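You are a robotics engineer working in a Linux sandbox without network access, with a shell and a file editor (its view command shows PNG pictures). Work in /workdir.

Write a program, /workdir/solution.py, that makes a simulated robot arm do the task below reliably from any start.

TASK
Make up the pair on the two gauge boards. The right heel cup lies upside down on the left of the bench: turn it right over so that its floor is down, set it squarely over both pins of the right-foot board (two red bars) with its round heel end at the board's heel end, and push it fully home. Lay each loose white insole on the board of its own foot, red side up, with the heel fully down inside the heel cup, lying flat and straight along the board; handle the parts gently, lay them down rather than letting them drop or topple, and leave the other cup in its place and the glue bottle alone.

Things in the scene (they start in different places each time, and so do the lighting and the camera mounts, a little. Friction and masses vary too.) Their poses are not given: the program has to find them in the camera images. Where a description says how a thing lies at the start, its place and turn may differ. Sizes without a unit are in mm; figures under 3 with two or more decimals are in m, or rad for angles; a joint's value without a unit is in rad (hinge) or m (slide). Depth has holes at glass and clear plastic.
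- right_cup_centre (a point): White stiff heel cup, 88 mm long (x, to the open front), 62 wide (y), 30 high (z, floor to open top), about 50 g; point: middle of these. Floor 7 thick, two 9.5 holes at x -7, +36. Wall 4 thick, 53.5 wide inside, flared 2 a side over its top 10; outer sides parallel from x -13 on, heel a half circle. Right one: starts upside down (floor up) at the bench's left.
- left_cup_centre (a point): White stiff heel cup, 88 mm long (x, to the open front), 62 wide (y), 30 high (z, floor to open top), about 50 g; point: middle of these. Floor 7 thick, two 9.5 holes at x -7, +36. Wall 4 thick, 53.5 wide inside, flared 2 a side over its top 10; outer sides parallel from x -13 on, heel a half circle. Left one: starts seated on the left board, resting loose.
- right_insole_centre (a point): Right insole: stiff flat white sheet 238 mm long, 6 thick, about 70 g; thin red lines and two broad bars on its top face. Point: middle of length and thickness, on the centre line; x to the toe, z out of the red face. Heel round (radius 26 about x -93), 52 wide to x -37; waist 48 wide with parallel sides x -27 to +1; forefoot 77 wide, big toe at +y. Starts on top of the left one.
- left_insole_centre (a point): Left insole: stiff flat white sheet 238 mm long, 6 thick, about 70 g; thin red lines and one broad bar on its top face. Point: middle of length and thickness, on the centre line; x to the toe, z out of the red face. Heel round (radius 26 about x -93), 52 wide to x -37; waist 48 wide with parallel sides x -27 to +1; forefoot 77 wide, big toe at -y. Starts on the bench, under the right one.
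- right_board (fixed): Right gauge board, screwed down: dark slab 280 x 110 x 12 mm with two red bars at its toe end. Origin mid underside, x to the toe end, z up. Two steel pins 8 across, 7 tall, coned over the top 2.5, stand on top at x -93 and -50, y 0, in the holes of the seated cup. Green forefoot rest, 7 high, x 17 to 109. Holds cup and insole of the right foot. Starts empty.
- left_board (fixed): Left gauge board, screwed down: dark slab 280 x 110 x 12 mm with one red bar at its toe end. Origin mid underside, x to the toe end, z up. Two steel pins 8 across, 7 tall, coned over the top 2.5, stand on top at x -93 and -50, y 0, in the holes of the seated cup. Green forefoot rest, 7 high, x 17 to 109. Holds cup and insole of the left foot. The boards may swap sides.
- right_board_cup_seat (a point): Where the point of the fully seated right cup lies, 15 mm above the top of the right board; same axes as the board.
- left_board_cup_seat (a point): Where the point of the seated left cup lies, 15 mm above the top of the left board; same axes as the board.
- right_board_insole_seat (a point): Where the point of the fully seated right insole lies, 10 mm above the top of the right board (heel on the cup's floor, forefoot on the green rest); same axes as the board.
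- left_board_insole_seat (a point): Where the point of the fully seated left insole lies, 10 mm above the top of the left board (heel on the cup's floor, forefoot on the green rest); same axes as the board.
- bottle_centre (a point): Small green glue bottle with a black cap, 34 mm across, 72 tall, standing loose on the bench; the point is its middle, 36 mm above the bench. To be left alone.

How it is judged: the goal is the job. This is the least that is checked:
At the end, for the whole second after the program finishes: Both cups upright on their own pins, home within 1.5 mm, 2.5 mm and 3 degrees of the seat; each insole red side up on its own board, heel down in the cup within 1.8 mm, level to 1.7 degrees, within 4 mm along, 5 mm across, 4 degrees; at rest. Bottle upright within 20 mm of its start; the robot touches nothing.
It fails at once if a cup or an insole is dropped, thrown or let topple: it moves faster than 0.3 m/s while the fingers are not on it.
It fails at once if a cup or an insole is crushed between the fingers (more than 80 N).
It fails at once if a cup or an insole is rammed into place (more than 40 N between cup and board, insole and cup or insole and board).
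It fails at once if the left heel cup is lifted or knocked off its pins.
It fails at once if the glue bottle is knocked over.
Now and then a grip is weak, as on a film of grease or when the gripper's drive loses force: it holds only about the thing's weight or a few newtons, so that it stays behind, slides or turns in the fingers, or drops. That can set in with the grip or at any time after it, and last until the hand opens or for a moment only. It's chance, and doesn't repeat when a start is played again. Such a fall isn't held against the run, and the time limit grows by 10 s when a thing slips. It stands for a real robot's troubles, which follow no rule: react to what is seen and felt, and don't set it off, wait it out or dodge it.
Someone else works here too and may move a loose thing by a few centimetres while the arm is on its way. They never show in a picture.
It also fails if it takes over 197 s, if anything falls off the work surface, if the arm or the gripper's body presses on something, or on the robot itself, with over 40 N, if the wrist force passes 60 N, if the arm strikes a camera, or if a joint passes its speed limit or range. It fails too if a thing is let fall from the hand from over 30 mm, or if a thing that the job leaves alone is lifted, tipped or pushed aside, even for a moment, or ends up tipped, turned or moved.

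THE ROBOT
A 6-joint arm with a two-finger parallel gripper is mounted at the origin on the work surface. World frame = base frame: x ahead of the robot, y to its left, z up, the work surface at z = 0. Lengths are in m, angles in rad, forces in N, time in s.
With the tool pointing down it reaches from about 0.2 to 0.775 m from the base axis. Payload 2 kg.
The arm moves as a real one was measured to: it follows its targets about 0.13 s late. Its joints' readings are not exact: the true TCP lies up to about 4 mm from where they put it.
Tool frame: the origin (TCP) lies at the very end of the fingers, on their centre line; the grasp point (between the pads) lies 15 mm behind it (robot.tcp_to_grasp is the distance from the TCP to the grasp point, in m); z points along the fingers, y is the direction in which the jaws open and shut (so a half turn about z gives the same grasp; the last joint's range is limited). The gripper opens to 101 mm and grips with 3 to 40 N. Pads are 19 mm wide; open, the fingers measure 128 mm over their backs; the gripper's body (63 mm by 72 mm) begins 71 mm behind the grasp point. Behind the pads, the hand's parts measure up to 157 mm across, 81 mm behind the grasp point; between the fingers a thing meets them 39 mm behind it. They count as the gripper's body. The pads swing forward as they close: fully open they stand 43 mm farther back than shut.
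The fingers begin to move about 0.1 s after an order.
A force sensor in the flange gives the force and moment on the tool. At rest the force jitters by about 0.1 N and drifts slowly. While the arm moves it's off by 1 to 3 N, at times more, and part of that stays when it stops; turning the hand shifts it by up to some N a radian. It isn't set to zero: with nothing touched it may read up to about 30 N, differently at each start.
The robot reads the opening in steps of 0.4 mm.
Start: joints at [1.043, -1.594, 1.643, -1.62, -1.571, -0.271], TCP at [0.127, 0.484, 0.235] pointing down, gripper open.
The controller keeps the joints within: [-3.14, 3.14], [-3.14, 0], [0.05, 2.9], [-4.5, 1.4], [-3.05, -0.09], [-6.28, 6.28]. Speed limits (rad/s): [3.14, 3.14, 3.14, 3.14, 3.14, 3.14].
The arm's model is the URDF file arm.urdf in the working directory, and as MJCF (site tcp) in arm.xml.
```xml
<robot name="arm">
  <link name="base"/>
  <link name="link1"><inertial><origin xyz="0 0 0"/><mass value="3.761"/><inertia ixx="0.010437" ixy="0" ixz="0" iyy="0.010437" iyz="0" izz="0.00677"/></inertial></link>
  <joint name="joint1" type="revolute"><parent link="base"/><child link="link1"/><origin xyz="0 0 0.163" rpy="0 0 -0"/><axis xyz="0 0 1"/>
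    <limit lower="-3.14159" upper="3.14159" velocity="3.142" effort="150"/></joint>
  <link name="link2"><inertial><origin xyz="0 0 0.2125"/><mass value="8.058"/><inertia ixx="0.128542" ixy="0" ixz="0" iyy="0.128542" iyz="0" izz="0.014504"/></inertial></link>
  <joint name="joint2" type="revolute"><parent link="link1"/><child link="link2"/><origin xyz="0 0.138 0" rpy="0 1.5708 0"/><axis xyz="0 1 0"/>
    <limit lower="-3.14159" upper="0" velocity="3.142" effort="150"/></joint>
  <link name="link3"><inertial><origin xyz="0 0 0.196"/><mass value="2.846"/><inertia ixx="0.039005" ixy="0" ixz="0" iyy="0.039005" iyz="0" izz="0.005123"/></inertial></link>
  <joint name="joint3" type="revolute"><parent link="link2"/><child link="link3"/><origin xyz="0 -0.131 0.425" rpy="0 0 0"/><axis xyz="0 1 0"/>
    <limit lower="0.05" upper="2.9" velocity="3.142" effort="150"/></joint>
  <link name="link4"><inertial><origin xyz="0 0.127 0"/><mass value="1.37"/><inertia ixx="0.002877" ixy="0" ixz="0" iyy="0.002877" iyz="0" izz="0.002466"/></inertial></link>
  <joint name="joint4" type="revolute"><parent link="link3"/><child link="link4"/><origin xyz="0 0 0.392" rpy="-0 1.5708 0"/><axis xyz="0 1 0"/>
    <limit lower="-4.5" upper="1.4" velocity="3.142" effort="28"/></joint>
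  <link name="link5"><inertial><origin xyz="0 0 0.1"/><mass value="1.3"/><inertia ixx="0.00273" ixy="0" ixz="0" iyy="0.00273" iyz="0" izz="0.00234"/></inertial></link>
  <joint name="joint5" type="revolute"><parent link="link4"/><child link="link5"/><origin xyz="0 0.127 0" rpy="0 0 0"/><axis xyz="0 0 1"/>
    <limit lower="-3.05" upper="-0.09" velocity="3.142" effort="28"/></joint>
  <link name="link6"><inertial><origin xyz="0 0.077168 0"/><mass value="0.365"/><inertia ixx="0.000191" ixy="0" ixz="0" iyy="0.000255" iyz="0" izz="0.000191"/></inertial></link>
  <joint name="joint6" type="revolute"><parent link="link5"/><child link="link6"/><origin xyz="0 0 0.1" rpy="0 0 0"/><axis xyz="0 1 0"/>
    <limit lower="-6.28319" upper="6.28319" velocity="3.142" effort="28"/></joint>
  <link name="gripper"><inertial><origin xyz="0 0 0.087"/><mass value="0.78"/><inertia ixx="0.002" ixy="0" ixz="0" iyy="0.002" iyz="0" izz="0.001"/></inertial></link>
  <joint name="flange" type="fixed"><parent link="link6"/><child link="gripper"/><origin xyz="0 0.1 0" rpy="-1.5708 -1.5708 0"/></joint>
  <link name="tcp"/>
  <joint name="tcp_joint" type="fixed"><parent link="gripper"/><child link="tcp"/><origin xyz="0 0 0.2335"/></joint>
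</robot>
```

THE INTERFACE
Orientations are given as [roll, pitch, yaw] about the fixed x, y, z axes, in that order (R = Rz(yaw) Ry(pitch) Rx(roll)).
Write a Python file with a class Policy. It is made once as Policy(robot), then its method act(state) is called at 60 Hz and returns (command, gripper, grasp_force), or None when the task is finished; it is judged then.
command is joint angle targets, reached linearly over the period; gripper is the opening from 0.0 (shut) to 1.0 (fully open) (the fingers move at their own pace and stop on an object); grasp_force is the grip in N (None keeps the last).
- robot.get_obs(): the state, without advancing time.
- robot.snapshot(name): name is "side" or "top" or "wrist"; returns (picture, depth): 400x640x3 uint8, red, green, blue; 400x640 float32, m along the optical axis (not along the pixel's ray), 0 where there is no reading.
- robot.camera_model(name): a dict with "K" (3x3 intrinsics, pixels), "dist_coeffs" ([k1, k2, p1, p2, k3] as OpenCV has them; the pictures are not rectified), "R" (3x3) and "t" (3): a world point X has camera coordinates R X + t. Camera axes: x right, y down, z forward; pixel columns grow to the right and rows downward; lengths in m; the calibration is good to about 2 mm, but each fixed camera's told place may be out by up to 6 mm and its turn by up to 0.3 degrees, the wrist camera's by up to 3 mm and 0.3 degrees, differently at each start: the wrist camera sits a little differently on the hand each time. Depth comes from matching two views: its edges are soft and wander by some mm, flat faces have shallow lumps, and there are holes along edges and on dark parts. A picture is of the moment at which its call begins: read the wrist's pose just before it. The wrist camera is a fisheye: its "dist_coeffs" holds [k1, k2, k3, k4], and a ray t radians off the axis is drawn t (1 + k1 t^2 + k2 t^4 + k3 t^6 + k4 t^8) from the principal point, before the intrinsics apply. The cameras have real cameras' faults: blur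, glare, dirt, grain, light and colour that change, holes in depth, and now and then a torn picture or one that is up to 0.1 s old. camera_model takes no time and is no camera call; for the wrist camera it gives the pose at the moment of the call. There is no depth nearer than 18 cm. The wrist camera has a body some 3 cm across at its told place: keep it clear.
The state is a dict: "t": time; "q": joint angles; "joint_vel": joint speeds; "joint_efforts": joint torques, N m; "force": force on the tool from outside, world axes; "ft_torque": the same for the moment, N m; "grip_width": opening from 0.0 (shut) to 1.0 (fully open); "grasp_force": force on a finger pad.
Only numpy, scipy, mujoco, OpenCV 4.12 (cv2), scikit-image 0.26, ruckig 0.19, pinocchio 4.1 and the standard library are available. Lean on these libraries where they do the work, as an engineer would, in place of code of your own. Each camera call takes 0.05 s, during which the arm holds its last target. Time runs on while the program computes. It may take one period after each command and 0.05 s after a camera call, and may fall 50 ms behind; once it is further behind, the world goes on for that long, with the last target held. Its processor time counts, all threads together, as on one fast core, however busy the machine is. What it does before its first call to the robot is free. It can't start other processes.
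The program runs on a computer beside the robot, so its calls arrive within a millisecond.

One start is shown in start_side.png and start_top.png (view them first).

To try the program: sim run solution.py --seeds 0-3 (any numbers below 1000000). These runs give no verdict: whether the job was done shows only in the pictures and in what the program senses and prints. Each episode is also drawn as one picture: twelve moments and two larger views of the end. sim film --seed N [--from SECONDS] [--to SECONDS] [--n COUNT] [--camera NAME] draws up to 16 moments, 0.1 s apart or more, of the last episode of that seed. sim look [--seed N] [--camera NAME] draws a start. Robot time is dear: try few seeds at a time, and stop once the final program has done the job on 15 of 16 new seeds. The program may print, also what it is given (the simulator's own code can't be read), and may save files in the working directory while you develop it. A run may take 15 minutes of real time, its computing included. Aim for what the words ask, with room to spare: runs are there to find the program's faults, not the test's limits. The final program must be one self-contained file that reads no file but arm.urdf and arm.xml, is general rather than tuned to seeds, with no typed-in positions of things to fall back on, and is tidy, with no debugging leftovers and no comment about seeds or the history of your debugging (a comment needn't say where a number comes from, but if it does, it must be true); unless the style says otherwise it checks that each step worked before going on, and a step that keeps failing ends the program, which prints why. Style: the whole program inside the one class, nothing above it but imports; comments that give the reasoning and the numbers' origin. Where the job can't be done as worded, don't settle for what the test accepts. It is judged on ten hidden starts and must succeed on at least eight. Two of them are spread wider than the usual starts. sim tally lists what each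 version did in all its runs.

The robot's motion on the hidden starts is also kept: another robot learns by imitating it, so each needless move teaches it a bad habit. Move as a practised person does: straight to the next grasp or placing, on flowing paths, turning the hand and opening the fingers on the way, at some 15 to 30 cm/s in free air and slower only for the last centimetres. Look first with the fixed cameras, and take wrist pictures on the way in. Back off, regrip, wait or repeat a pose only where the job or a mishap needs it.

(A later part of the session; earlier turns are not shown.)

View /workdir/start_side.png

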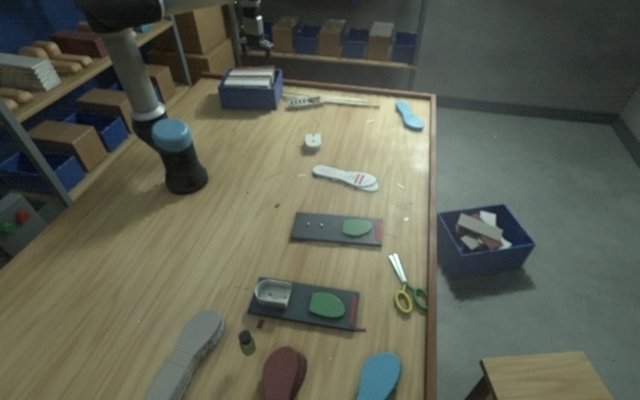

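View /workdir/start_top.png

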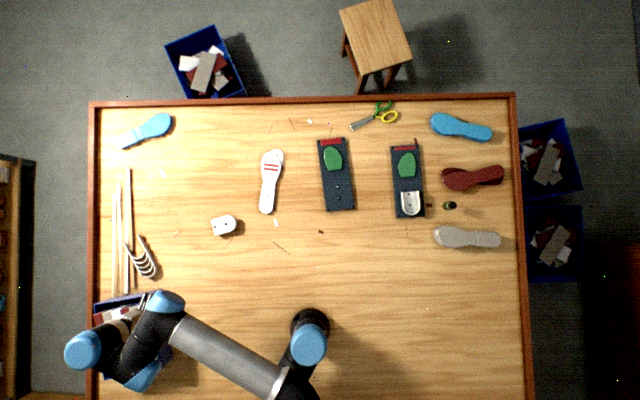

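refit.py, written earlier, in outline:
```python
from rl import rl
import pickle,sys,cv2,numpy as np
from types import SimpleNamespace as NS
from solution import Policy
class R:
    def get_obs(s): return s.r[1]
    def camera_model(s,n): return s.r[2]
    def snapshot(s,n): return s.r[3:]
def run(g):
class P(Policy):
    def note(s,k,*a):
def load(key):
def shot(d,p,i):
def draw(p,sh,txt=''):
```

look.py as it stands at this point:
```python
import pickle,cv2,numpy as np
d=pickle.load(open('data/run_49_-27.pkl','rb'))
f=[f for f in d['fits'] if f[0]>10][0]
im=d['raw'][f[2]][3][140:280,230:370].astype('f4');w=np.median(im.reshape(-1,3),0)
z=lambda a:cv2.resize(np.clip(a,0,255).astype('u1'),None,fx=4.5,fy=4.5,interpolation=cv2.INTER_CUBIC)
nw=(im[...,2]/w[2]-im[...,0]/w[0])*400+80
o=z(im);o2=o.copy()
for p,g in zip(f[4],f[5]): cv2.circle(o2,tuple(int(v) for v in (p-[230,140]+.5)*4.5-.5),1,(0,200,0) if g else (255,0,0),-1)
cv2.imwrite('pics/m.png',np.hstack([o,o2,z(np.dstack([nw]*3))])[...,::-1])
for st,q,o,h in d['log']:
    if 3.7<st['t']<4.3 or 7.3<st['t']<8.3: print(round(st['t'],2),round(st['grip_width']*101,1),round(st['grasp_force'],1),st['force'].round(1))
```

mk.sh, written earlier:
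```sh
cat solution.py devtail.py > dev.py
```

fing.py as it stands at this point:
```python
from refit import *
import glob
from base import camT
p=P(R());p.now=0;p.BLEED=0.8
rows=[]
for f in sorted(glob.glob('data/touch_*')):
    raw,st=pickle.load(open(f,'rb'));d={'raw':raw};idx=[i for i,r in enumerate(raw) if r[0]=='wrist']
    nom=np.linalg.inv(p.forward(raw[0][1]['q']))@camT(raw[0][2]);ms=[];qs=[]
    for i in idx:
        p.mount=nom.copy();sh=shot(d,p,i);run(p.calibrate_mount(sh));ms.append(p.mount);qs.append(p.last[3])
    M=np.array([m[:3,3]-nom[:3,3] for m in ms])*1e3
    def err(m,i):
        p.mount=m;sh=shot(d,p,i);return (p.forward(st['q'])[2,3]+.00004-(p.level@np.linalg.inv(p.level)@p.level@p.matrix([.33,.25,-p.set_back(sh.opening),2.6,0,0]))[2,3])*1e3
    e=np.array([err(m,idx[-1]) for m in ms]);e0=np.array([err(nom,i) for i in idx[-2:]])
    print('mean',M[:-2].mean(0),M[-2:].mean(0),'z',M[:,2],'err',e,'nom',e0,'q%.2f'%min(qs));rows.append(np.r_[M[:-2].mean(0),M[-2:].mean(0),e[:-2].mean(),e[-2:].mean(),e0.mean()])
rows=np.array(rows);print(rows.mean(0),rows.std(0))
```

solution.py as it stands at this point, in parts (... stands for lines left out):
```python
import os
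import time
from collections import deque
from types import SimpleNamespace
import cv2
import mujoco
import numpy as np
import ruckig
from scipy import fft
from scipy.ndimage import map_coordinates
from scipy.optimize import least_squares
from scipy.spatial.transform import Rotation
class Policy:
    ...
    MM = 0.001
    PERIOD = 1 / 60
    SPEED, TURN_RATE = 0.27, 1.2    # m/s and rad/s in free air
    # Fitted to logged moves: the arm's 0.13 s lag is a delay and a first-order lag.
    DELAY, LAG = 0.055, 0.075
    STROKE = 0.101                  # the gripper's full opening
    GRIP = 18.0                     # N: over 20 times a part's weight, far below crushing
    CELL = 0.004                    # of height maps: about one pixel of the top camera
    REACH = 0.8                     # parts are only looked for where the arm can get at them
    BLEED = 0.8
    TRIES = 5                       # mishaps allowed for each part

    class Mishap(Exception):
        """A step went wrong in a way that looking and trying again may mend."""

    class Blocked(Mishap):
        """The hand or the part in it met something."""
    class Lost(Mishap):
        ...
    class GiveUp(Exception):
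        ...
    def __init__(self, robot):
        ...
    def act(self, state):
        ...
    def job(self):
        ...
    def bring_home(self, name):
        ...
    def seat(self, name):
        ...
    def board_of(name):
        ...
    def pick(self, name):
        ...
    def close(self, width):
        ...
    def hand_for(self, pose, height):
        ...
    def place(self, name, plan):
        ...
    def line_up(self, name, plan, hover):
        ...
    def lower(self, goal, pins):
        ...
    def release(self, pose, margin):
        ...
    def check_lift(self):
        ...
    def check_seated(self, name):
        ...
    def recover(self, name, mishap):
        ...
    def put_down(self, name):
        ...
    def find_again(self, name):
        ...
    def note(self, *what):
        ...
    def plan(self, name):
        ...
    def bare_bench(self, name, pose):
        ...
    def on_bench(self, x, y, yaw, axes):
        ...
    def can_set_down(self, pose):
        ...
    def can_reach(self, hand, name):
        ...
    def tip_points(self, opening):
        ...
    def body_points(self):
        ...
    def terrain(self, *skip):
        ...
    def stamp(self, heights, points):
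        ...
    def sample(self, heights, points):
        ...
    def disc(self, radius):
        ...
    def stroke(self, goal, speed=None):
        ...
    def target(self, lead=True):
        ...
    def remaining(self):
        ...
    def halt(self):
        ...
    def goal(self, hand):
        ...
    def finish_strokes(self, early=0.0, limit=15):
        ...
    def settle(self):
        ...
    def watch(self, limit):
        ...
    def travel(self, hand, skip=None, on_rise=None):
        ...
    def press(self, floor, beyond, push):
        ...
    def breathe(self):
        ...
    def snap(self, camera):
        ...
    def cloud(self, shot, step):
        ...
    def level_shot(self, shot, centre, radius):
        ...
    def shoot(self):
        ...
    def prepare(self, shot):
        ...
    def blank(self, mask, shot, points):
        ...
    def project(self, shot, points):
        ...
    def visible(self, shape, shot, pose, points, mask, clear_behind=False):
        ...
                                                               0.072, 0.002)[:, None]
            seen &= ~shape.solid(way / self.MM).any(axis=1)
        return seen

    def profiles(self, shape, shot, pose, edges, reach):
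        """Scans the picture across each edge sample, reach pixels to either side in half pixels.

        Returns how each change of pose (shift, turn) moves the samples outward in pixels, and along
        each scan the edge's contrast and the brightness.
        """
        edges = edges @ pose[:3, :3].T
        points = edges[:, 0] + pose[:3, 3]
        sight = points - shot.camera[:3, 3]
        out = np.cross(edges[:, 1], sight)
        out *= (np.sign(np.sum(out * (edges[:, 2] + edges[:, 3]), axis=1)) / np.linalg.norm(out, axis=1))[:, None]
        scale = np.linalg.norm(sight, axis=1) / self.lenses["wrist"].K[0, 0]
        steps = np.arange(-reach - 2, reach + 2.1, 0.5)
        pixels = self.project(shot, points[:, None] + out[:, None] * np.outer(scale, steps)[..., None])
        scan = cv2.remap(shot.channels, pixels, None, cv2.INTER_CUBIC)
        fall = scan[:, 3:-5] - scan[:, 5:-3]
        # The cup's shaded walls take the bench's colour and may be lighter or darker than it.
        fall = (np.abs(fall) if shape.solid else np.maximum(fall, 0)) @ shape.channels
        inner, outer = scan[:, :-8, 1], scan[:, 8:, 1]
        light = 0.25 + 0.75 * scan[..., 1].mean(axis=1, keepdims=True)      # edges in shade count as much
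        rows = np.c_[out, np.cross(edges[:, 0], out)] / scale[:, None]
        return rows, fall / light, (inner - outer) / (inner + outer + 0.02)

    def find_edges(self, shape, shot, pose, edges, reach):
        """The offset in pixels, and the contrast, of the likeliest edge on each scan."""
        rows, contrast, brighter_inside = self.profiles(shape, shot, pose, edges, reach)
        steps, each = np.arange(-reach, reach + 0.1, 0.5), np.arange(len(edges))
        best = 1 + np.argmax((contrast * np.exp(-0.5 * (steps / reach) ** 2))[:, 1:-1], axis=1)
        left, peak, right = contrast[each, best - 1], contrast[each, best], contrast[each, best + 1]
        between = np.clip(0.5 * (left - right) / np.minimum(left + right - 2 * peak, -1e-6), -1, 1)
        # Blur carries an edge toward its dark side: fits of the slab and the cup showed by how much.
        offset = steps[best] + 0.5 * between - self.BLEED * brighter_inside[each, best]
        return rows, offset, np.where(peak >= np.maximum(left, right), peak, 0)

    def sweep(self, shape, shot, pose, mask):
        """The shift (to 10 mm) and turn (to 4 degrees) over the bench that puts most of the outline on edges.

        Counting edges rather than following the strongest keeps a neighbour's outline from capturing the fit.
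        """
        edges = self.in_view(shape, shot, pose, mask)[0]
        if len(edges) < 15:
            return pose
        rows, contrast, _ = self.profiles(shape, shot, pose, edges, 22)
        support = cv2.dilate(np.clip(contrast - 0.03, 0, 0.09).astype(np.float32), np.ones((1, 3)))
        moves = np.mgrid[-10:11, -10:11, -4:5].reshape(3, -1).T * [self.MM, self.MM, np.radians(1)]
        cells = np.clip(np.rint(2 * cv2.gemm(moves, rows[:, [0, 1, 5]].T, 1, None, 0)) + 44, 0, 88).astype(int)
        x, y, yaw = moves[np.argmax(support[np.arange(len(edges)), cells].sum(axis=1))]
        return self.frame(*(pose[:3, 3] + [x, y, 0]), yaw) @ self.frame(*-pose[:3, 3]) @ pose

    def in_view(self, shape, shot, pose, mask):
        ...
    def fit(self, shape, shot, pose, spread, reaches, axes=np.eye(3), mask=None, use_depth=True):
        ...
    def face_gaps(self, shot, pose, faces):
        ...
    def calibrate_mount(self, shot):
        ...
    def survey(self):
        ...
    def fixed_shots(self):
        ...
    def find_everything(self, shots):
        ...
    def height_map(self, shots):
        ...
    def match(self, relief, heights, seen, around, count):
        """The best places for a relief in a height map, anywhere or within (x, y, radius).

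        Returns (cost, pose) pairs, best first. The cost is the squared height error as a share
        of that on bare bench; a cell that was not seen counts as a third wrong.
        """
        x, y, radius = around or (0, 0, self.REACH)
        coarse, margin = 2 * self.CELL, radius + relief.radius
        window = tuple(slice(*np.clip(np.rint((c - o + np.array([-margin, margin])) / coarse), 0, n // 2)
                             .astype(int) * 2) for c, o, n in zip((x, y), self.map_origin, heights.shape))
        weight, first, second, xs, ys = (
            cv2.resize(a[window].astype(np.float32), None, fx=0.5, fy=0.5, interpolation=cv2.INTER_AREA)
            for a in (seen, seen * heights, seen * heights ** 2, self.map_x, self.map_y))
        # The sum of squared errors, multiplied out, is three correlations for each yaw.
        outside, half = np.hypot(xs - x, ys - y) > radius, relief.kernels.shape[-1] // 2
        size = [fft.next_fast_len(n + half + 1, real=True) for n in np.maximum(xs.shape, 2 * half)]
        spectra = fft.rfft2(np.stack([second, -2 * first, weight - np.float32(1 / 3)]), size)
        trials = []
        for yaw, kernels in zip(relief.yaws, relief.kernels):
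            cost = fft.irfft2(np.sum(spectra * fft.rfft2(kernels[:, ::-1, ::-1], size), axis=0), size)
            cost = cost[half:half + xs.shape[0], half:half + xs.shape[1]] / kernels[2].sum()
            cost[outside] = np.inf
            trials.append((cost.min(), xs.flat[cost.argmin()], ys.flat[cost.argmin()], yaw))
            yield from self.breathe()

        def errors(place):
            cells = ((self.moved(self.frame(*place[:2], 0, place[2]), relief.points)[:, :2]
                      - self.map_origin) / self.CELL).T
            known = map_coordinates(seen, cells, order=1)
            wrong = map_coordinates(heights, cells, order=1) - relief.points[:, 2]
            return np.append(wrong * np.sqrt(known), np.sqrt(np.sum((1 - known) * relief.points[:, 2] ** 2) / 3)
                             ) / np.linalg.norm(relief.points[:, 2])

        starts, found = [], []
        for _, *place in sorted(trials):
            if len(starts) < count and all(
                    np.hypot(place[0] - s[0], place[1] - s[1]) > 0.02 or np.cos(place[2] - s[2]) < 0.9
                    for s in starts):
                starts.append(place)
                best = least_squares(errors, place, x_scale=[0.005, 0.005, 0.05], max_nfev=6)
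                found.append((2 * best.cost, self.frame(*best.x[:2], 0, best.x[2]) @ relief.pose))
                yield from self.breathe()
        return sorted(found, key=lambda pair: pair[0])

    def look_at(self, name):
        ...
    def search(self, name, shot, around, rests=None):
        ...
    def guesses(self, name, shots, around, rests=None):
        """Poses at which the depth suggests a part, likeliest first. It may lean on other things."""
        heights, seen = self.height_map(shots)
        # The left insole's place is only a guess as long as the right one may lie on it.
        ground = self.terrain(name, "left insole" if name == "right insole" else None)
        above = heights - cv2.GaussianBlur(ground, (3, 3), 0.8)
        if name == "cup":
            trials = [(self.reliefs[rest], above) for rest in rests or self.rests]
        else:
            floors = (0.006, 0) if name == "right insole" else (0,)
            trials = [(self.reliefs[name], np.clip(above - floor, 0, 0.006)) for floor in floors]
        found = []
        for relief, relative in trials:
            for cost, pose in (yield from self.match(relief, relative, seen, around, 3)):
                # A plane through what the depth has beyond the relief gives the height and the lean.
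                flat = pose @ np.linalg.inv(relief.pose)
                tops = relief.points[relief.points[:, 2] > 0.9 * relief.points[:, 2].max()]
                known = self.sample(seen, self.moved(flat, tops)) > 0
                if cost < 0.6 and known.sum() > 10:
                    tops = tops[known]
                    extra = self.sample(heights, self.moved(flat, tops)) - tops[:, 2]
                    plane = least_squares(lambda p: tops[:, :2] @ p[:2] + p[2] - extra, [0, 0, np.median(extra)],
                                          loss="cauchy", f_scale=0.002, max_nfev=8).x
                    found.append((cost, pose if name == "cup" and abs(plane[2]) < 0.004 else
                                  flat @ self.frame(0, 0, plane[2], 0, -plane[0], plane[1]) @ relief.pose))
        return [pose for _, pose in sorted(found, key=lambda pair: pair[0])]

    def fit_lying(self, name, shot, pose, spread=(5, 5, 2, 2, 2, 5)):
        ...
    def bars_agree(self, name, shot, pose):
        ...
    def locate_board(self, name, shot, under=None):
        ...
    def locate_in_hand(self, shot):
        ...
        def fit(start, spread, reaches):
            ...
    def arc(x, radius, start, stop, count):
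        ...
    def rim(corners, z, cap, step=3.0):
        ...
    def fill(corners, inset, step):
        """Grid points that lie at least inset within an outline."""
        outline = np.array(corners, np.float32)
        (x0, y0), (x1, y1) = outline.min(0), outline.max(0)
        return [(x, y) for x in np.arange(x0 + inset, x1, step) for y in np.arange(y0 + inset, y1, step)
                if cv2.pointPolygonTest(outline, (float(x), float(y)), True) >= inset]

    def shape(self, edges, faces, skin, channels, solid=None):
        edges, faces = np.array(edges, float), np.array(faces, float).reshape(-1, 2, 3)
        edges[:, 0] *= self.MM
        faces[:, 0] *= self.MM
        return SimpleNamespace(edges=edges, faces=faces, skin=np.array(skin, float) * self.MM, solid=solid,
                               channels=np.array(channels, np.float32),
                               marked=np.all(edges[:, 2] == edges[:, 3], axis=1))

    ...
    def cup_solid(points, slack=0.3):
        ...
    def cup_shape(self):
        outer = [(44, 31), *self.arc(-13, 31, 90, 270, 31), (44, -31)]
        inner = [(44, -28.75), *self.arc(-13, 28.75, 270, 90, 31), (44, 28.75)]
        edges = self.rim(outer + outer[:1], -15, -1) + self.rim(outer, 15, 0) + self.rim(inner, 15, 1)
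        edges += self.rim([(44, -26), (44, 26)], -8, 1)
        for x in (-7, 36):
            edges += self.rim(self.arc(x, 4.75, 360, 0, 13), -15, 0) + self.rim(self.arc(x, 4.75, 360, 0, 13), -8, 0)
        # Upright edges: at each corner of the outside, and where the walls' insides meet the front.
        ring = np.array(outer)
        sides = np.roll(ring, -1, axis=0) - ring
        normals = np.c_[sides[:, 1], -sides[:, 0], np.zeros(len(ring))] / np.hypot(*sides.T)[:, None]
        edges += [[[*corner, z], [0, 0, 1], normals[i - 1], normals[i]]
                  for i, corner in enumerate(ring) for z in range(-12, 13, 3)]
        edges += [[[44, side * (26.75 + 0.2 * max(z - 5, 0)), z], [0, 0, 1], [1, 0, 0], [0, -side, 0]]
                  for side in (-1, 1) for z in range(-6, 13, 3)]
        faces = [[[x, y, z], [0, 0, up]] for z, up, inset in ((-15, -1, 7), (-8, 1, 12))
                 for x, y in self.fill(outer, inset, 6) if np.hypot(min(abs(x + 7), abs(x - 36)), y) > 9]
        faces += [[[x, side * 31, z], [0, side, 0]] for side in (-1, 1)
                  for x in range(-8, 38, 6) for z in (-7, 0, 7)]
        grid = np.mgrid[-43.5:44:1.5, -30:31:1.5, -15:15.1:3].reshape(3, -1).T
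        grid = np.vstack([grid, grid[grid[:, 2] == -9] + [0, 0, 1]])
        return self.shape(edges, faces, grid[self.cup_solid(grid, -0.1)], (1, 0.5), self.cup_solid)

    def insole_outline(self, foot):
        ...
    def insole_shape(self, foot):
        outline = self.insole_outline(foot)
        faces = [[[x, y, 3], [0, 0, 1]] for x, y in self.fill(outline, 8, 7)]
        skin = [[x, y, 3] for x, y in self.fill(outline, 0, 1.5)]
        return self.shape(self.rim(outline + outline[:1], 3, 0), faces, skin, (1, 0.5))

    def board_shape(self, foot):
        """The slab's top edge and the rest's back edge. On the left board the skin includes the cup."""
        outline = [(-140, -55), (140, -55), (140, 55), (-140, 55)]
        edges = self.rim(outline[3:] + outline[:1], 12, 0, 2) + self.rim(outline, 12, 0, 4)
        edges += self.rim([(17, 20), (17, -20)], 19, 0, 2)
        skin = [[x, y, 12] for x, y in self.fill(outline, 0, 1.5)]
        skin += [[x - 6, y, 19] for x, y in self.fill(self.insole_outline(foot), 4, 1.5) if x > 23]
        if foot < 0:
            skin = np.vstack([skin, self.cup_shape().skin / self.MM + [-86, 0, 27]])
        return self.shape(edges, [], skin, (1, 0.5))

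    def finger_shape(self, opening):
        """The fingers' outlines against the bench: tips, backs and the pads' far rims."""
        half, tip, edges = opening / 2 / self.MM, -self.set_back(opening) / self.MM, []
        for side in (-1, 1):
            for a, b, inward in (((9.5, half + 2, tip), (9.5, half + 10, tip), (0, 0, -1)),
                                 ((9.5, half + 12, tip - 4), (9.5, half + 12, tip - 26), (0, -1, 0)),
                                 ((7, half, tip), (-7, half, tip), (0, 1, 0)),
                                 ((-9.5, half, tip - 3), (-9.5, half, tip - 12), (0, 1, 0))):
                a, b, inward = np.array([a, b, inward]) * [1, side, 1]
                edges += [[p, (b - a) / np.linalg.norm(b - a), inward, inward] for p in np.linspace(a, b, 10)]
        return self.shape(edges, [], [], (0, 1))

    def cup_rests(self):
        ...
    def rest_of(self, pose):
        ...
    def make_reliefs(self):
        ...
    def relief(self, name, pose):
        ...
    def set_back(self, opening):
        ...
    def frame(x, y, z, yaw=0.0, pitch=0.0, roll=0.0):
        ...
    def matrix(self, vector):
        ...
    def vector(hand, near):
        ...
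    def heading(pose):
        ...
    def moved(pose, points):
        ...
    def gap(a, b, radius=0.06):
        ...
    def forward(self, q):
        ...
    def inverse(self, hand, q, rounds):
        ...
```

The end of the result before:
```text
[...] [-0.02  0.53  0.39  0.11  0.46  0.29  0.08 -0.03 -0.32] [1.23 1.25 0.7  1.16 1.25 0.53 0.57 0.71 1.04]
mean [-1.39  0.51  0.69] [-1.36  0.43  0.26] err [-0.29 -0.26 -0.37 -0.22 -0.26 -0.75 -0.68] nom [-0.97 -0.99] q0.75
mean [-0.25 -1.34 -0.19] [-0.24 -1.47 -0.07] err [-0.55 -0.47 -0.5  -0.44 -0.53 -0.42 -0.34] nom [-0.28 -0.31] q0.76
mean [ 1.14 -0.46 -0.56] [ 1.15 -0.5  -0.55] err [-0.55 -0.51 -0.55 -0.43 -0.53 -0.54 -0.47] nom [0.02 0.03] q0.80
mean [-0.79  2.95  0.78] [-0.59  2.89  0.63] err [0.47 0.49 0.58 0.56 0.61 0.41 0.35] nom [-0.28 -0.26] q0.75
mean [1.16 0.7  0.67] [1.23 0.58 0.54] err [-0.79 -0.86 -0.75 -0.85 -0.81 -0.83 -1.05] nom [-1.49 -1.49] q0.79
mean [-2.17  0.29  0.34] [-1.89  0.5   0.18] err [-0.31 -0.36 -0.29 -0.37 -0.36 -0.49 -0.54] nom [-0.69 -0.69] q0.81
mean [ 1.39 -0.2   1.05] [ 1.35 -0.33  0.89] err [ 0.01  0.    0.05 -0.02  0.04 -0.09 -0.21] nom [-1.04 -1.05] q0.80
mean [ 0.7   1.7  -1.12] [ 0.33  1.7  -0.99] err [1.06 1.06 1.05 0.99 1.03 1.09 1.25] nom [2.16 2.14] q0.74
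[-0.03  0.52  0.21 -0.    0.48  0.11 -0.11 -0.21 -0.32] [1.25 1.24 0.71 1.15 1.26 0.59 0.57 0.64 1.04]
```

```bash
cd /workdir; python - <<'E'
exec(open('ed.py').read())
rep("    BLEED = 0.8\n","")
rep('''        Returns how each change of pose (shift, turn) moves the samples outward in pixels, and along
        each scan the edge's contrast and the brightness.''','''        Returns how each change of pose (shift, turn) moves the samples outward in pixels, and the
        contrast along each scan.''')
rep("np.arange(-reach - 2, reach + 2.1, 0.5)","np.arange(-reach - 0.5, reach + 0.6, 0.5)")
rep("scan[:, 3:-5] - scan[:, 5:-3]","scan[:, :-2] - scan[:, 2:]")
rep("        inner, outer = scan[:, :-8, 1], scan[:, 8:, 1]\n","")
rep("fall / light, (inner - outer) / (inner + outer + 0.02)","fall / light")
rep("rows, contrast, brighter_inside =","rows, contrast =")
rep("rows, contrast, _ =","rows, contrast =")
between("        # Blur carries an edge","    def sweep",'''        return rows, steps[best] + 0.5 * between - shape.swell, np.where(peak >= np.maximum(left, right), peak, 0)

''')
rep(", solid=None):",", swell, solid=None):")
rep("channels=np.array(channels, np.float32),\n","channels=np.array(channels, np.float32), swell=swell,\n")
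rep("(1, 0.5), self.cup_solid)","(1, 0.5), 0.2, self.cup_solid)")
rep("faces, skin, (1, 0.5))","faces, skin, (1, 0.5), 0.25)")
rep("[], skin, (1, 0.5))","[], skin, (1, 0.5), -0.4)")
rep("[], [], (0, 1))","[], [], (0, 1), 0)")
save()
E
sed -i 's/;p.BLEED=0.8//' fing.py; rm data/run_*; sh mk.sh; sim run dev.py --seeds 2-5 > out.txt; cat > flt.sh <<'E'
grep -vE "fit (cup|right insole|left insole|fingers)|match|drawn|inhand q(0.[789]|1)" out.txt | cut -c1-170
E
sh flt.sh
```

```text
seed 2: ran (7.31 s, 0.47 s of it while the program computed)
  peaks (forces smoothed over 0.04 s; joint_speed as a share of its limit): {'wrist_N': 1.35, 'joint_speed': 0.53}; upsets: ['right_cup was moved 19 mm at 1.8 s']
  printed:
    2.9 s, cup: it is not seen where it was
    Stopped: the cup is lost, or lies in a way the hand cannot take it
    saved 57_-22
seed 3: ran (7.24 s, 0.71 s of it while the program computed)
  peaks (forces smoothed over 0.04 s; joint_speed as a share of its limit): {'wrist_N': 1.39, 'joint_speed': 0.43}; upsets: ['right_cup was moved 25 mm at 1.1 s']
  printed:
    2.6 s, cup: it is not seen where it was
    Stopped: the cup is lost, or lies in a way the hand cannot take it
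    saved 60_-3
seed 4: ran (34.81 s, 0.19 s of it while the program computed)
  peaks (forces smoothed over 0.04 s; joint_speed as a share of its limit): {'wrist_N': 6.73, 'joint_speed': 0.66}
  printed:
    7.14 pressed 0.509992793702535
    14.53 fit right board q0.78 n99 [-0.69 -0.53  0.97] [ 0.02  0.02 -0.59] sw0.19 z1.0 lv2.1
    16.36 pressed 0.4046368516205431
    17.23 fit right board q0.76 n189 [ 1.08 -1.18 -1.38] [-0.    0.07 -0.67] sw0.42 z-1.4 lv2.0
    17.26 home [-1.06 -0.79  0.15] [-0.  -0.  -0.2]
    23.46 fit right board q0.74 n129 [-0.    0.11 -0.24] [ 0.   -0.01  0.07] sw-0.07 z-0.2 lv0.4
    24.73 pressed -0.03159523541282003
    25.57 fit right board q0.74 n126 [ 0.15 -0.1   0.22] [ 0.    0.01 -0.02] sw0.07 z0.2 lv0.3
    25.61 home [ 0.43  0.25 -0.04] [-0.   -0.    0.01]
    31.24 fit left board q0.89 n127 [-0.52 -0.22 -0.17] [-0.01 -0.02 -0.05] sw-0.03 z-0.2 lv0.4
    32.62 pressed -0.06069549458619268
    33.48 fit left board q0.76 n126 [ 0.05 -0.15  0.27] [-0.   -0.01 -0.11] sw0.10 z0.3 lv0.3
    33.51 home [0.47 0.17 0.12] [-0.   -0.   -0.38]
    Done: the cup and both insoles were seen on their seats.
    saved 54_-22
seed 5: ran (34.22 s, 0.12 s of it while the program computed)
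  peaks (forces smoothed over 0.04 s; joint_speed as a share of its limit): {'wrist_N': 7.68, 'joint_speed': 0.39}
  printed:
    7.12 pressed 0.5294170696163794
    13.88 fit right board q0.86 n102 [-0.63 -0.75  1.34] [ 0.04  0.02 -0.41] sw0.26 z1.3 lv1.3
    15.73 pressed 0.8107945863842728
    16.58 fit right board q0.71 n188 [ 0.33 -0.03 -0.94] [ 0.03  0.08 -0.4 ] sw0.47 z-0.9 lv1.1
    16.63 home [-1.14 -0.37  0.44] [-0.   -0.01 -0.45]
    21.97 fit right board q0.69 n130 [-0.82 -0.05  0.2 ] [ 0.01  0.   -0.29] sw0.05 z0.2 lv-0.2
    23.15 pressed 0.1580305621813483
    24.00 fit right board q0.70 n126 [-0.1  -0.12  0.53] [ 0.    0.01 -0.14] sw0.17 z0.5 lv-0.3
    24.03 home [ 0.61  0.49 -0.08] [-0.   -0.    0.05]
    30.72 fit left board q0.80 n122 [-0.39  0.81  0.18] [0.01 0.   0.37] sw0.05 z0.2 lv-0.2
    32.03 pressed 0.3748023446709208
    32.88 fit left board q0.69 n125 [-0.81 -0.13  0.5 ] [ 0.01  0.   -0.19] sw0.16 z0.5 lv-0.3
    32.92 home [0.5  0.04 0.02] [ 0.   -0.01 -0.15]
    Done: the cup and both insoles were seen on their seats.
    saved 65_-6
4 run
```

```bash
cd /workdir; sed -n 1,32p out.txt | cut -c1-150; python refit.py 57_-22 >/dev/null
```

View /workdir/pics/m.png

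```text
seed 2: ran (7.31 s, 0.47 s of it while the program computed)
  peaks (forces smoothed over 0.04 s; joint_speed as a share of its limit): {'wrist_N': 1.35, 'joint_speed': 0.53}; upsets: ['right_cup was moved 19 m
  printed:
    0.10 fit fingers q0.95 n80 [-0.42 -2.98  2.27] [0.01 0.   0.  ] sw-0.12 z240.0 lv-2.8
    match left board [644  -3]; match right board [ 565 -219]; match cup [551 360]; 
    0.25 fit cup q0.87 n141 [-2.81  0.55  0.43] [ 0.25 -0.19  2.49] sw-0.19 z15.4 lv-1.6
    0.25 fit cup q0.85 n140 [ 0.2  -0.16  0.17] [ 0.   -0.    0.02] sw-0.17 z15.2 lv-1.6
    2.88 fit cup q0.49 n101 [ 0.73 -0.3  -0.15] [ 0.02  0.15 -0.62] sw0.09 z15.0 lv-1.7
    2.88 fit cup q0.49 n101 [0.03 0.01 0.04] [ 0.  0. -0.] sw0.08 z15.0 lv-1.7
    2.88 fit cup q0.14 n21 [-1.5   0.86 -0.06] [0.2  0.01 1.8 ] sw0.00 z14.9 lv-1.7
    2.88 fit cup q0.32 n19 [-0.31 -0.12  0.07] [-0.46 -0.1  -0.78] sw0.00 z15.1 lv-1.7
    2.88 fit cup q0.20 n20 [0.29 0.09 0.01] [-0.    0.   -0.43] sw-0.00 z15.0 lv-1.7
    2.92 fit cup q0.45 n101 [ 0.85 -0.3  -0.12] [-0.24 -0.31 -0.53] sw0.07 z15.1 lv-1.7
    2.92 fit cup q0.47 n101 [ 0.08 -0.02  0.01] [-0.   -0.   -0.05] sw0.08 z15.0 lv-1.7
    2.92 fit cup q0.17 n18 [-1.37 -0.59 -0.47] [-0.4   0.52  0.08] sw0.00 z14.5 lv-1.7
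    2.92 fit cup q0.18 n17 [ 1.09  0.22 -0.34] [-0.22 -0.27  0.58] sw-0.00 z14.7 lv-1.7
    2.9 s, cup: it is not seen where it was
    Stopped: the cup is lost, or lies in a way the hand cannot take it
    saved 57_-22
seed 3: ran (7.24 s, 0.71 s of it while the program computed)
  peaks (forces smoothed over 0.04 s; joint_speed as a share of its limit): {'wrist_N': 1.39, 'joint_speed': 0.43}; upsets: ['right_cup was moved 25 m
  printed:
    0.10 fit fingers q0.79 n80 [-0.14 -0.47  3.59] [0.01 0.03 0.04] sw-0.03 z241.1 lv-2.5
    match left board [ 510 -287]; match right board [596 -30]; match cup [438 431]; 
    0.25 fit cup q0.78 n146 [-0.29 -0.19  0.54] [-0.05  0.05  2.18] sw-0.22 z15.5 lv-2.6
    0.25 fit cup q0.77 n147 [ 0.19 -0.23  0.24] [ 0.    0.   -0.08] sw-0.22 z15.2 lv-2.6
    0.25 fit cup q0.39 n141 [-3.62 -1.98  0.48] [1.01 0.81 3.17] sw-0.04 z15.5 lv-2.6
    0.25 fit cup q0.40 n141 [1.06 0.08 0.17] [ 0.    0.   -0.51] sw-0.05 z15.2 lv-2.6
    0.25 fit cup q0.43 n141 [-1.76 -0.33  0.45] [-0.53  0.28 -0.38] sw-0.10 z15.5 lv-2.6
    0.25 fit cup q0.41 n141 [ 0.44 -0.29  0.16] [-0.   -0.   -0.23] sw-0.07 z15.2 lv-2.6
    2.54 fit cup q0.37 n144 [1.03 0.48 0.2 ] [-0.02  1.17  3.48] sw0.09 z15.4 lv-1.1
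    2.54 fit cup q0.31 n143 [0.22 0.08 0.19] [0.   0.01 0.26] sw0.21 z15.2 lv-1.1
```

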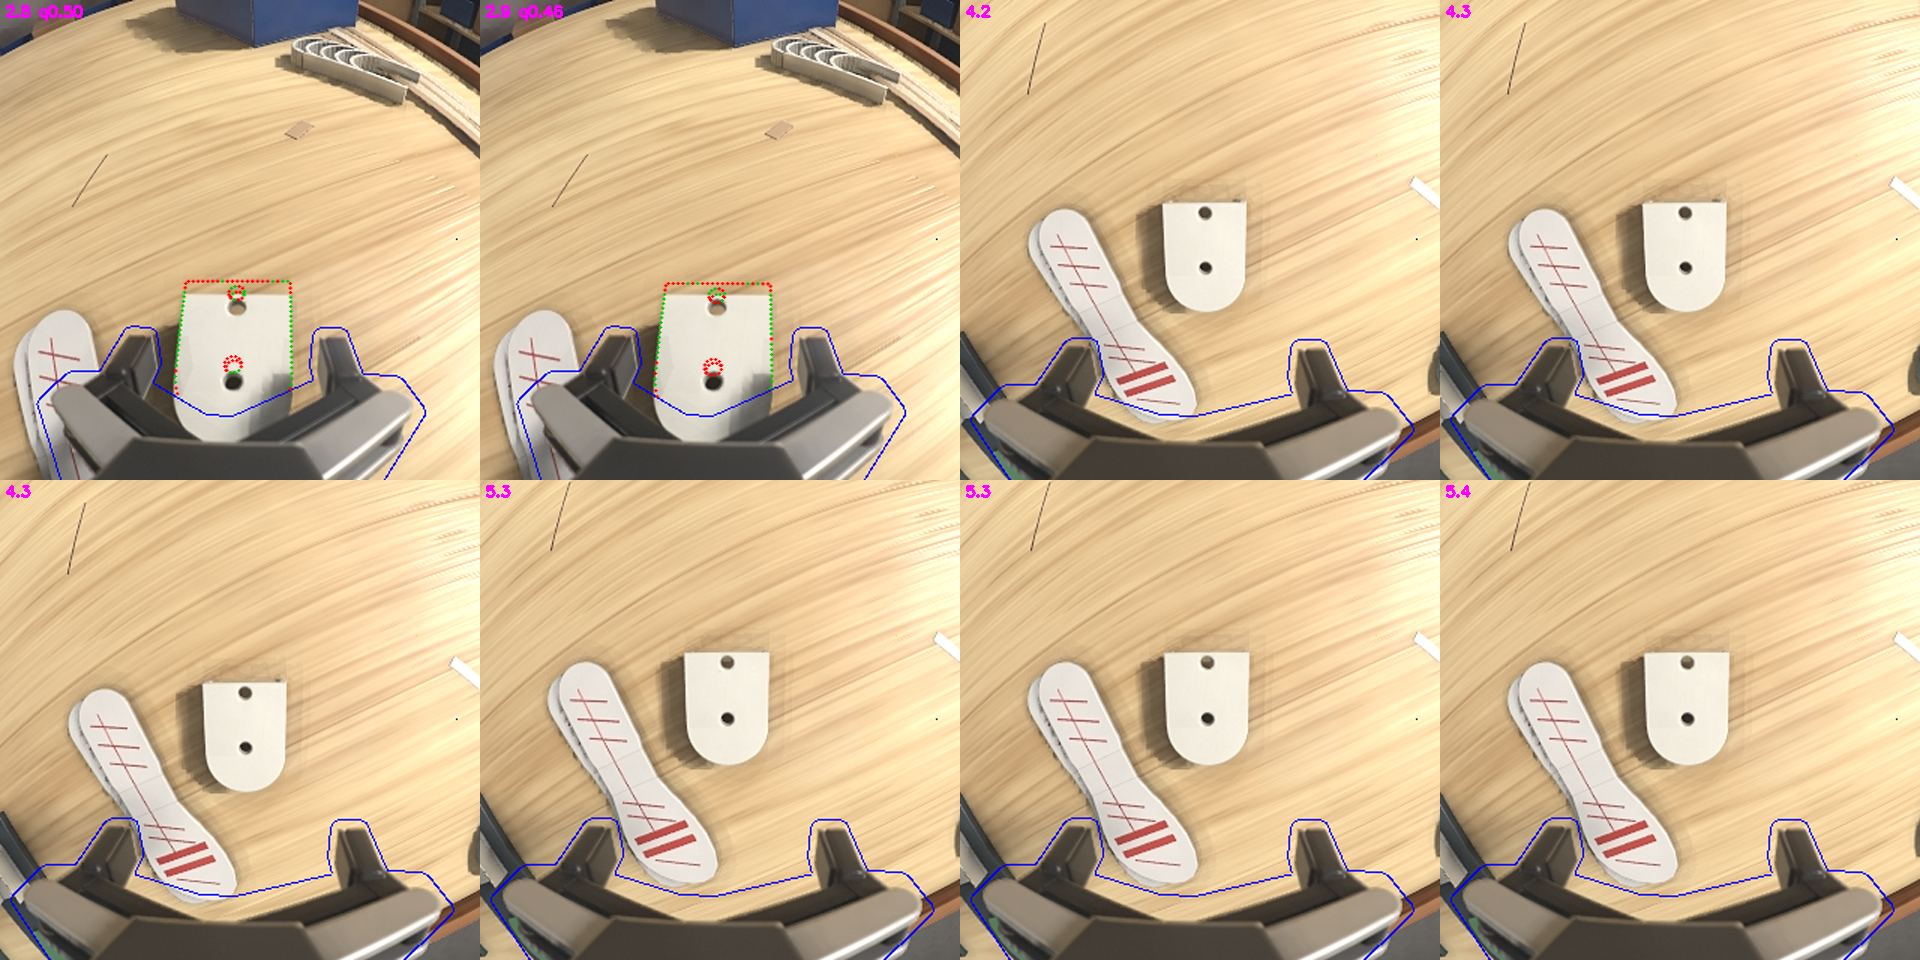

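```bash
cd /workdir; cat >> refit.py <<'E'
def maps(d,p):
    p.pose=dict(d['pose']);p.fixtures=d['fixtures'];p.map_origin=np.array([0.1,-p.REACH]);p.map_x,p.map_y=np.mgrid[0.1:p.REACH+0.1:p.CELL,-p.REACH:p.REACH:p.CELL]
E
cat > look.py <<'E'
from refit import *
d,p=load('57_-22');maps(d,p);L=[]
for i in (5,7):
    sh=shot(d,p,i);h,s=p.height_map([sh]);g=p.terrain('cup')
    f=lambda h:cv2.applyColorMap(np.clip(h/.04*200+40,0,255).astype('u1'),cv2.COLORMAP_JET)
    a=f(h);a[s==0]=0;L+=[a[60:160,240:340],f(g)[60:160,240:340]]
    print([(round(c,2),T[:3,3]*1e3) for c,T in run(p.match(p.reliefs['over'],h,s,(.55,.36,.18),3))])
cv2.imwrite('pics/m.png',cv2.resize(np.hstack(L),None,fx=4,fy=4,interpolation=0))
E
python look.py
```

View /workdir/pics/m.png

```text
[(np.float64(0.33), array([583.28, 228.12,  15.  ])), (np.float64(0.33), array([574., 226.,  15.])), (np.float64(0.33), array([821.62,  38.45,  15.  ]))]
[(np.float64(0.33), array([726., 338.,  15.])), (np.float64(0.33), array([726., 346.,  15.])), (np.float64(0.33), array([996.41, 676.92,  15.  ]))]
```

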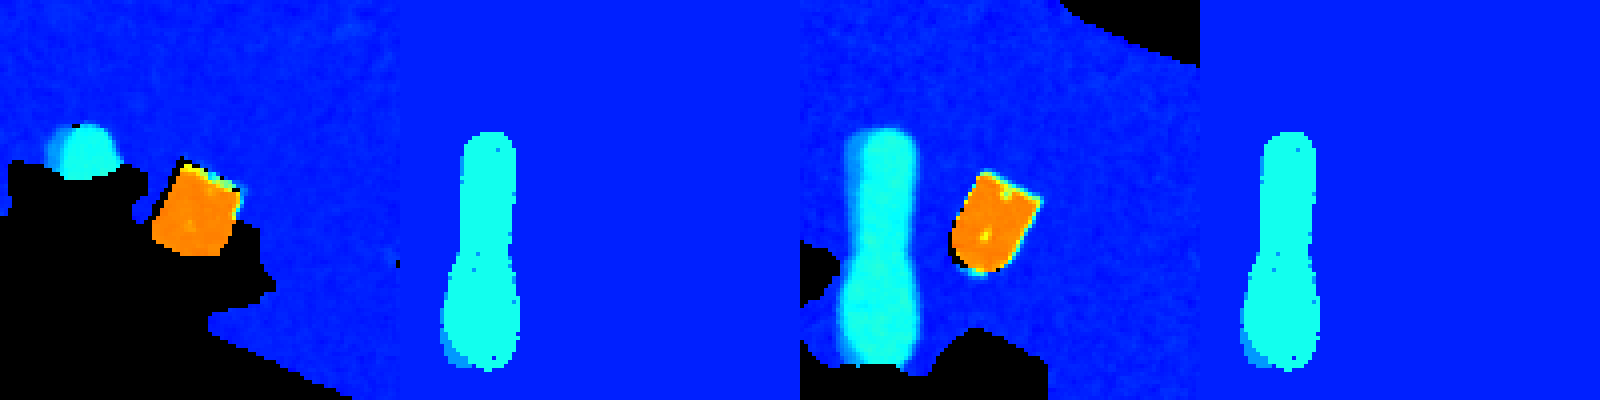

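```bash
cd /workdir; python - <<'E'
exec(open('ed.py').read())
rep("weight - np.float32(1 / 3)]","weight * np.float32(2 / 3)]")
rep("(yield from self.match(relief, relative, seen, around, 3))","(yield from self.match(relief, relative, seen, around, 4))")
save()
E
cat > srch.py <<'E'
from refit import *
import time
rng=np.random.default_rng(0)
for key in sys.argv[1:]:
    d,p=load(key);maps(d,p);last={}
    for f in d['fits']:
        if f[3]>.55 and f[1] in('cup','right insole','left insole') and f[10] is None: last[(f[2],f[1])]=f
    if key in('57_-22','60_-3'):
        for i in (5,6,7):
            sh=shot(d,p,i);P0=p.pose['cup'].copy();t=time.time();ok=run(p.search('cup',sh,(*P0[:2,3],.07 if i<7 else .18),['over'] if i<7 else None));print(key,i,ok,p.pose['cup'][:3,3]*1e3,np.degrees(p.heading(p.pose['cup'])).round(1),round(time.time()-t,2));p.pose['cup']=P0
        continue
    first={n:[f for f in last.values() if f[1]==n and f[0]>1][0][7] for n in('cup','right insole','left insole')}
    for (i,nm),f in last.items():
        sh=shot(d,p,i);p.pose=dict(d['pose'])
        for n in ('cup','right insole','left insole')[('cup','right insole','left insole').index(nm)+1:]: p.pose[n]=first[n]
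        t=time.time();ok=run(p.search(nm,sh,(*(f[7][:2,3]+rng.uniform(-.03,.03,2)),.07)))
        print(key,'%.1f'%f[0],nm,ok,'gap %.1f'%(p.gap(p.pose[nm],f[7])*1e3),round(time.time()-t,2))
E
python srch.py 57_-22 60_-3 54_-22 65_-6
```

```text
57_-22 5 True [563.22 350.85  15.07] -27.6 0.19
57_-22 6 True [563.42 350.83  15.11] -27.5 0.11
57_-22 7 True [563.11 351.59  15.04] -27.2 0.29
60_-3 5 True [422.27 455.7   15.2 ] -64.1 0.31
60_-3 6 True [422.46 455.66  15.22] -63.9 0.32
60_-3 7 True [420.72 456.2   15.14] -63.8 0.39
54_-22 0.2 cup True gap 0.1 0.52
54_-22 2.6 cup True gap 0.0 0.48
54_-22 9.4 cup False gap 844.2 0.63
54_-22 17.3 cup False gap 0.0 0.18
54_-22 19.6 right insole True gap 0.1 0.18
54_-22 25.6 right insole True gap 0.1 0.26
54_-22 28.0 left insole True gap 0.0 0.11
54_-22 33.5 left insole True gap 0.1 0.16
65_-6 0.2 cup True gap 0.1 0.53
65_-6 2.5 cup True gap 0.2 0.54
65_-6 9.6 cup False gap 651.7 0.6
65_-6 16.6 cup False gap 0.0 0.34
65_-6 18.5 right insole True gap 0.0 0.38
65_-6 24.0 right insole True gap 0.0 0.54
65_-6 26.0 left insole True gap 0.0 0.21
65_-6 32.9 left insole True gap 0.0 0.29
```

```bash
cd /workdir; cat >> devtail.py <<'E'
    def press(s, floor, beyond, push):
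        n=len(s.log); a=s.aim.copy(); r=yield from super().press(floor,beyond,push)
        L=s.log[n:]; z=np.array([s.forward(l[0]['q'])[2,3] for l in L])-r; F=np.array([l[0]['force'] for l in L]); F-=F[:8].mean(0)
        g=min(l[0]['grasp_force'] for l in L)
        m=(z>.0005)&(z<.003)
        print('%.2f PRESS %s %.1fs peak %.1f grip %.0f side'%(s.now,s.held,len(L)/60,np.linalg.norm(F,axis=1).max(),g),F[m].mean(0) if m.any() and push>8 else '',(s.aim-a)[:2]*1e3)
        return r
E
sh mk.sh; rm data/run_* data/raw_*; sim run dev.py --seeds 2-9 > out.txt;  cat > flt.sh <<'E'
grep -vE "fit |match|drawn|inhand q(0.[789]|1)" out.txt | sed 's/(forces smoothed.*limit)//' | cut -c1-200
E
sh flt.sh
```

```text
seed 2: ran (34.12 s, 0.23 s of it while the program computed)
  peaks : {'wrist_N': 6.69, 'joint_speed': 0.53}; upsets: ['right_cup was moved 19 mm at 1.8 s']
  printed:
    7.50 PRESS cup 0.6s peak 6.2 grip 22 side  [-0.03  0.  ]
    7.50 pressed 0.4652915411077658
    11.13 inhand q0.69 [-0.66 -0.07  0.05] [ 0.02  0.36 -0.33]
    16.03 PRESS cup 1.4s peak 7.2 grip 24 side [-0.43 -0.61  0.81] [-0.  0.]
    16.03 pressed 0.6506735766264454
    16.93 home [ 0.31 -0.1   0.24] [-0.   -0.01  0.15]
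    24.27 PRESS right insole 0.6s peak 6.4 grip 18 side  [-0.01  0.  ]
    24.27 pressed 0.3897203408100465
    25.15 home [0.44 0.24 0.11] [-0.   -0.    0.35]
    31.93 PRESS left insole 0.6s peak 5.5 grip 18 side  [-0.01  0.01]
    31.93 pressed 0.2565742362384063
    32.82 home [0.46 0.31 0.12] [-0.   -0.   -0.05]
    Done: the cup and both insoles were seen on their seats.
    saved 56_-22
seed 3: ran (30.47 s, 0.64 s of it while the program computed)
  peaks : {'wrist_N': 8.5, 'joint_speed': 0.5}; upsets: ['right_cup was moved 25 mm at 1.3 s']
  printed:
    7.29 PRESS cup 0.3s peak 5.0 grip 24 side  [0. 0.]
    7.29 pressed 1.7230214685045164
    15.12 PRESS cup 1.4s peak 7.1 grip 24 side [ 0.03  0.17 -0.41] [-0.06  0.  ]
    15.12 pressed 1.078278560206848
    16.01 home [0.19 0.1  0.52] [-0.   -0.01  0.22]
    20.94 PRESS right insole 0.5s peak 6.5 grip 18 side  [0. 0.]
    20.94 pressed 0.6672615270551484
    21.82 home [0.7  0.35 0.23] [-0.    0.    0.22]
    27.38 inhand q0.67 [-0.27  0.31  0.3 ] [-0.1   1.13  0.35]
    28.27 PRESS left insole 0.2s peak 4.9 grip 23 side  [0. 0.]
    28.27 pressed 2.3760381567704583
    29.18 home [ 0.67 -0.19  0.29] [-0.   -0.01 -0.52]
    Done: the cup and both insoles were seen on their seats.
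    saved 60_-3
seed 4: ran (37.07 s, 0.27 s of it while the program computed)
  peaks : {'wrist_N': 6.91, 'joint_speed': 0.66}
  printed:
    7.14 PRESS cup 0.5s peak 5.1 grip 22 side  [ 0.   -0.01]
    7.14 pressed 0.509992793702535
    16.36 PRESS cup 1.4s peak 7.3 grip 24 side [0.98 0.13 1.12] [-0.02  0.  ]
    16.36 pressed 0.4206988311377218
    17.24 home [-0.68 -0.8   0.14] [-0.   -0.01 -0.17]
    24.69 PRESS right insole 0.7s peak 6.0 grip 18 side  [-0.  0.]
    24.69 pressed 0.0331742632316695
    25.57 home [ 0.43  0.13 -0.04] [ 0.    0.   -0.08]
    29.4 s, left insole: it stayed behind
    34.81 PRESS left insole 0.7s peak 6.2 grip 18 side  [-0.01  0.  ]
    34.81 pressed 0.06124149796064848
    35.69 home [0.4  0.07 0.01] [-0.   -0.01 -0.39]
    Done: the cup and both insoles were seen on their seats.
    saved 54_-22
seed 5: ran (34.25 s, 0.25 s of it while the program computed)
  peaks : {'wrist_N': 7.12, 'joint_speed': 0.39}
  printed:
    7.22 PRESS cup 0.5s peak 5.6 grip 24 side  [-0.02  0.  ]
    7.22 pressed 0.572634166109174
    15.77 PRESS cup 1.4s peak 7.4 grip 24 side [-0.64  0.38  0.6 ] [-0.05  0.  ]
    15.77 pressed 0.8431226974827243
    16.65 home [-0.79 -0.65  0.27] [-0.   -0.01 -0.3 ]
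    23.18 PRESS right insole 0.6s peak 5.1 grip 18 side  [0. 0.]
    23.18 pressed 0.10082580620669919
    24.07 home [-0.04  0.4   0.12] [-0.    0.   -0.16]
    32.07 PRESS left insole 0.6s peak 6.3 grip 18 side  [-0.  0.]
    32.07 pressed 0.28821307310913924
    32.95 home [0.35 0.08 0.07] [ 0.   -0.   -0.21]
    Done: the cup and both insoles were seen on their seats.
    saved 65_-6
seed 6: ran (42.84 s, 0.53 s of it while the program computed)
  peaks : {'wrist_N': 7.57, 'joint_speed': 0.48}
  printed:
    7.89 PRESS cup 0.5s peak 5.8 grip 24 side  [-0.  0.]
    7.89 pressed 0.5937001539143092
    16.48 PRESS cup 1.3s peak 7.6 grip 24 side [-0.05 -0.62  0.16] [-0.04  0.  ]
    16.48 pressed 0.915890395182143
    17.38 home [ 0.55 -0.02  0.31] [-0.   -0.    0.07]
    23.49 PRESS right insole 0.5s peak 6.9 grip 18 side  [-0.  0.]
    23.49 pressed 0.60245513078744
    24.38 home [ 3.59 -0.28  0.09] [-0.    0.   -0.47]
    24.49 home [ 3.84 -0.25  0.09] [-0.    0.   -0.32]
    24.61 home [ 4.22 -0.41  0.03] [-0.   0.  -0.4]
    24.7 s, right insole: it lies beside its seat
    27.09 inhand q0.54 [-0.97 -0.27  0.05] [-0.03  0.24 -0.12]
    28.76 PRESS right insole 0.6s peak 6.2 grip 17 side  [-0.  0.]
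    28.76 pressed 0.5945095807311541
    29.64 home [ 4.05 -0.2   0.09] [ 0.    0.   -0.47]
    29.76 home [ 3.36 -0.21  0.16] [ 0.   -0.   -0.21]
    29.88 home [ 4.37 -0.26  0.04] [ 0.    0.   -0.21]
    29.9 s, right insole: it lies beside its seat
    31.98 inhand q0.66 [ 0.23 -0.62 -0.02] [-0.02 -0.11 -0.61]
    33.54 PRESS right insole 0.6s peak 7.4 grip 18 side  [-0.  0.]
    33.54 pressed 0.38650266513025505
    34.42 home [1.33 0.08 0.07] [-0.   -0.   -0.01]
    40.42 PRESS left insole 0.5s peak 5.9 grip 18 side  [0. 0.]
    40.42 pressed 0.6994787894574923
    41.31 home [3.13 0.03 0.19] [ 0.   -0.   -0.88]
    41.42 home [ 3.94 -0.29  0.19] [ 0.    0.01 -0.57]
    41.54 home [1.56 0.05 0.21] [ 0.    0.   -0.08]
    Done: the cup and both insoles were seen on their seats.
    saved 52_-21
seed 7: ran (36.89 s, 0.12 s of it while the program computed)
  peaks : {'wrist_N': 7.03, 'joint_speed': 0.49}
  printed:
    10.26 PRESS cup 3.6s peak 4.6 grip 22 side  [-0.12  0.  ]
    10.26 pressed -2.00889762954236
    18.32 PRESS cup 1.4s peak 7.3 grip 24 side [ 0.44  0.33 -0.  ] [-0.03  0.  ]
    18.32 pressed 0.8836313600884428
    19.23 home [-0.08  0.18  0.42] [-0.   -0.    0.07]
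    24.84 PRESS right insole 0.6s peak 6.1 grip 18 side  [-0.02  0.  ]
    24.84 pressed 0.44161812914943893
    25.74 home [0.78 0.53 0.07] [-0.   -0.    0.25]
    28.8 s, left insole: it stayed behind
    34.71 PRESS left insole 0.6s peak 6.5 grip 18 side  [0. 0.]
    34.71 pressed 0.4781388329555339
    35.59 home [0.72 0.14 0.21] [-0.   -0.01 -0.38]
    Done: the cup and both insoles were seen on their seats.
    saved 60_-2
seed 8: ran (36.59 s, 0.28 s of it while the program computed)
  peaks : {'wrist_N': 7.28, 'joint_speed': 0.45}; upsets: ['right_cup was moved 16 mm at 1.6 s']
  printed:
    4.17 inhand q0.67 [ 0.01  0.1  -0.22] [ 0.16  0.26 -0.22]
    7.28 PRESS cup 0.6s peak 5.2 grip 24 side  [-0.01  0.  ]
    7.28 pressed 0.38328573464588117
    16.33 PRESS cup 1.4s peak 7.0 grip 25 side [ 0.68 -0.24  0.15] [0. 0.]
    16.33 pressed 0.6072222941871149
    17.23 home [ 0.02 -0.02  0.29] [-0.   -0.01 -0.03]
    24.22 PRESS right insole 0.5s peak 6.1 grip 18 side  [0. 0.]
    24.22 pressed 0.5756423909992308
    25.10 home [0.42 0.31 0.14] [-0.    0.    0.07]
    29.4 s, left insole: it stayed behind
    34.41 PRESS left insole 0.6s peak 7.2 grip 18 side  [-0.01  0.  ]
    34.41 pressed 0.4144802754129009
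    35.29 home [0.32 0.28 0.17] [-0.   -0.01 -0.2 ]
    Done: the cup and both insoles were seen on their seats.
    saved 52_-25
seed 9: ran (32.01 s, 0.19 s of it while the program computed)
  peaks : {'wrist_N': 6.81, 'joint_speed': 0.49}; upsets: ['right_cup was moved 22 mm at 1.6 s']
  printed:
    7.39 PRESS cup 0.5s peak 6.2 grip 24 side  [-0.01  0.  ]
    7.39 pressed 0.5464438301082449
    15.19 PRESS cup 1.4s peak 7.5 grip 24 side [-0.01 -0.08  0.58] [-0.01  0.  ]
    15.19 pressed 0.4587489009288508
    16.09 home [-0.03 -0.58  0.23] [ 0.   -0.01 -0.2 ]
    22.07 PRESS right insole 0.6s peak 7.6 grip 18 side  [0. 0.]
    22.07 pressed 0.2308246723631384
    22.96 home [0.45 0.22 0.09] [-0.   -0.   -0.21]
    29.82 PRESS left insole 0.6s peak 7.6 grip 18 side  [-0.02  0.  ]
    29.82 pressed 0.2063038369729299
    30.71 home [0.56 0.22 0.2 ] [ 0.    0.   -0.11]
    Done: the cup and both insoles were seen on their seats.
    saved 55_-5
8 run
```

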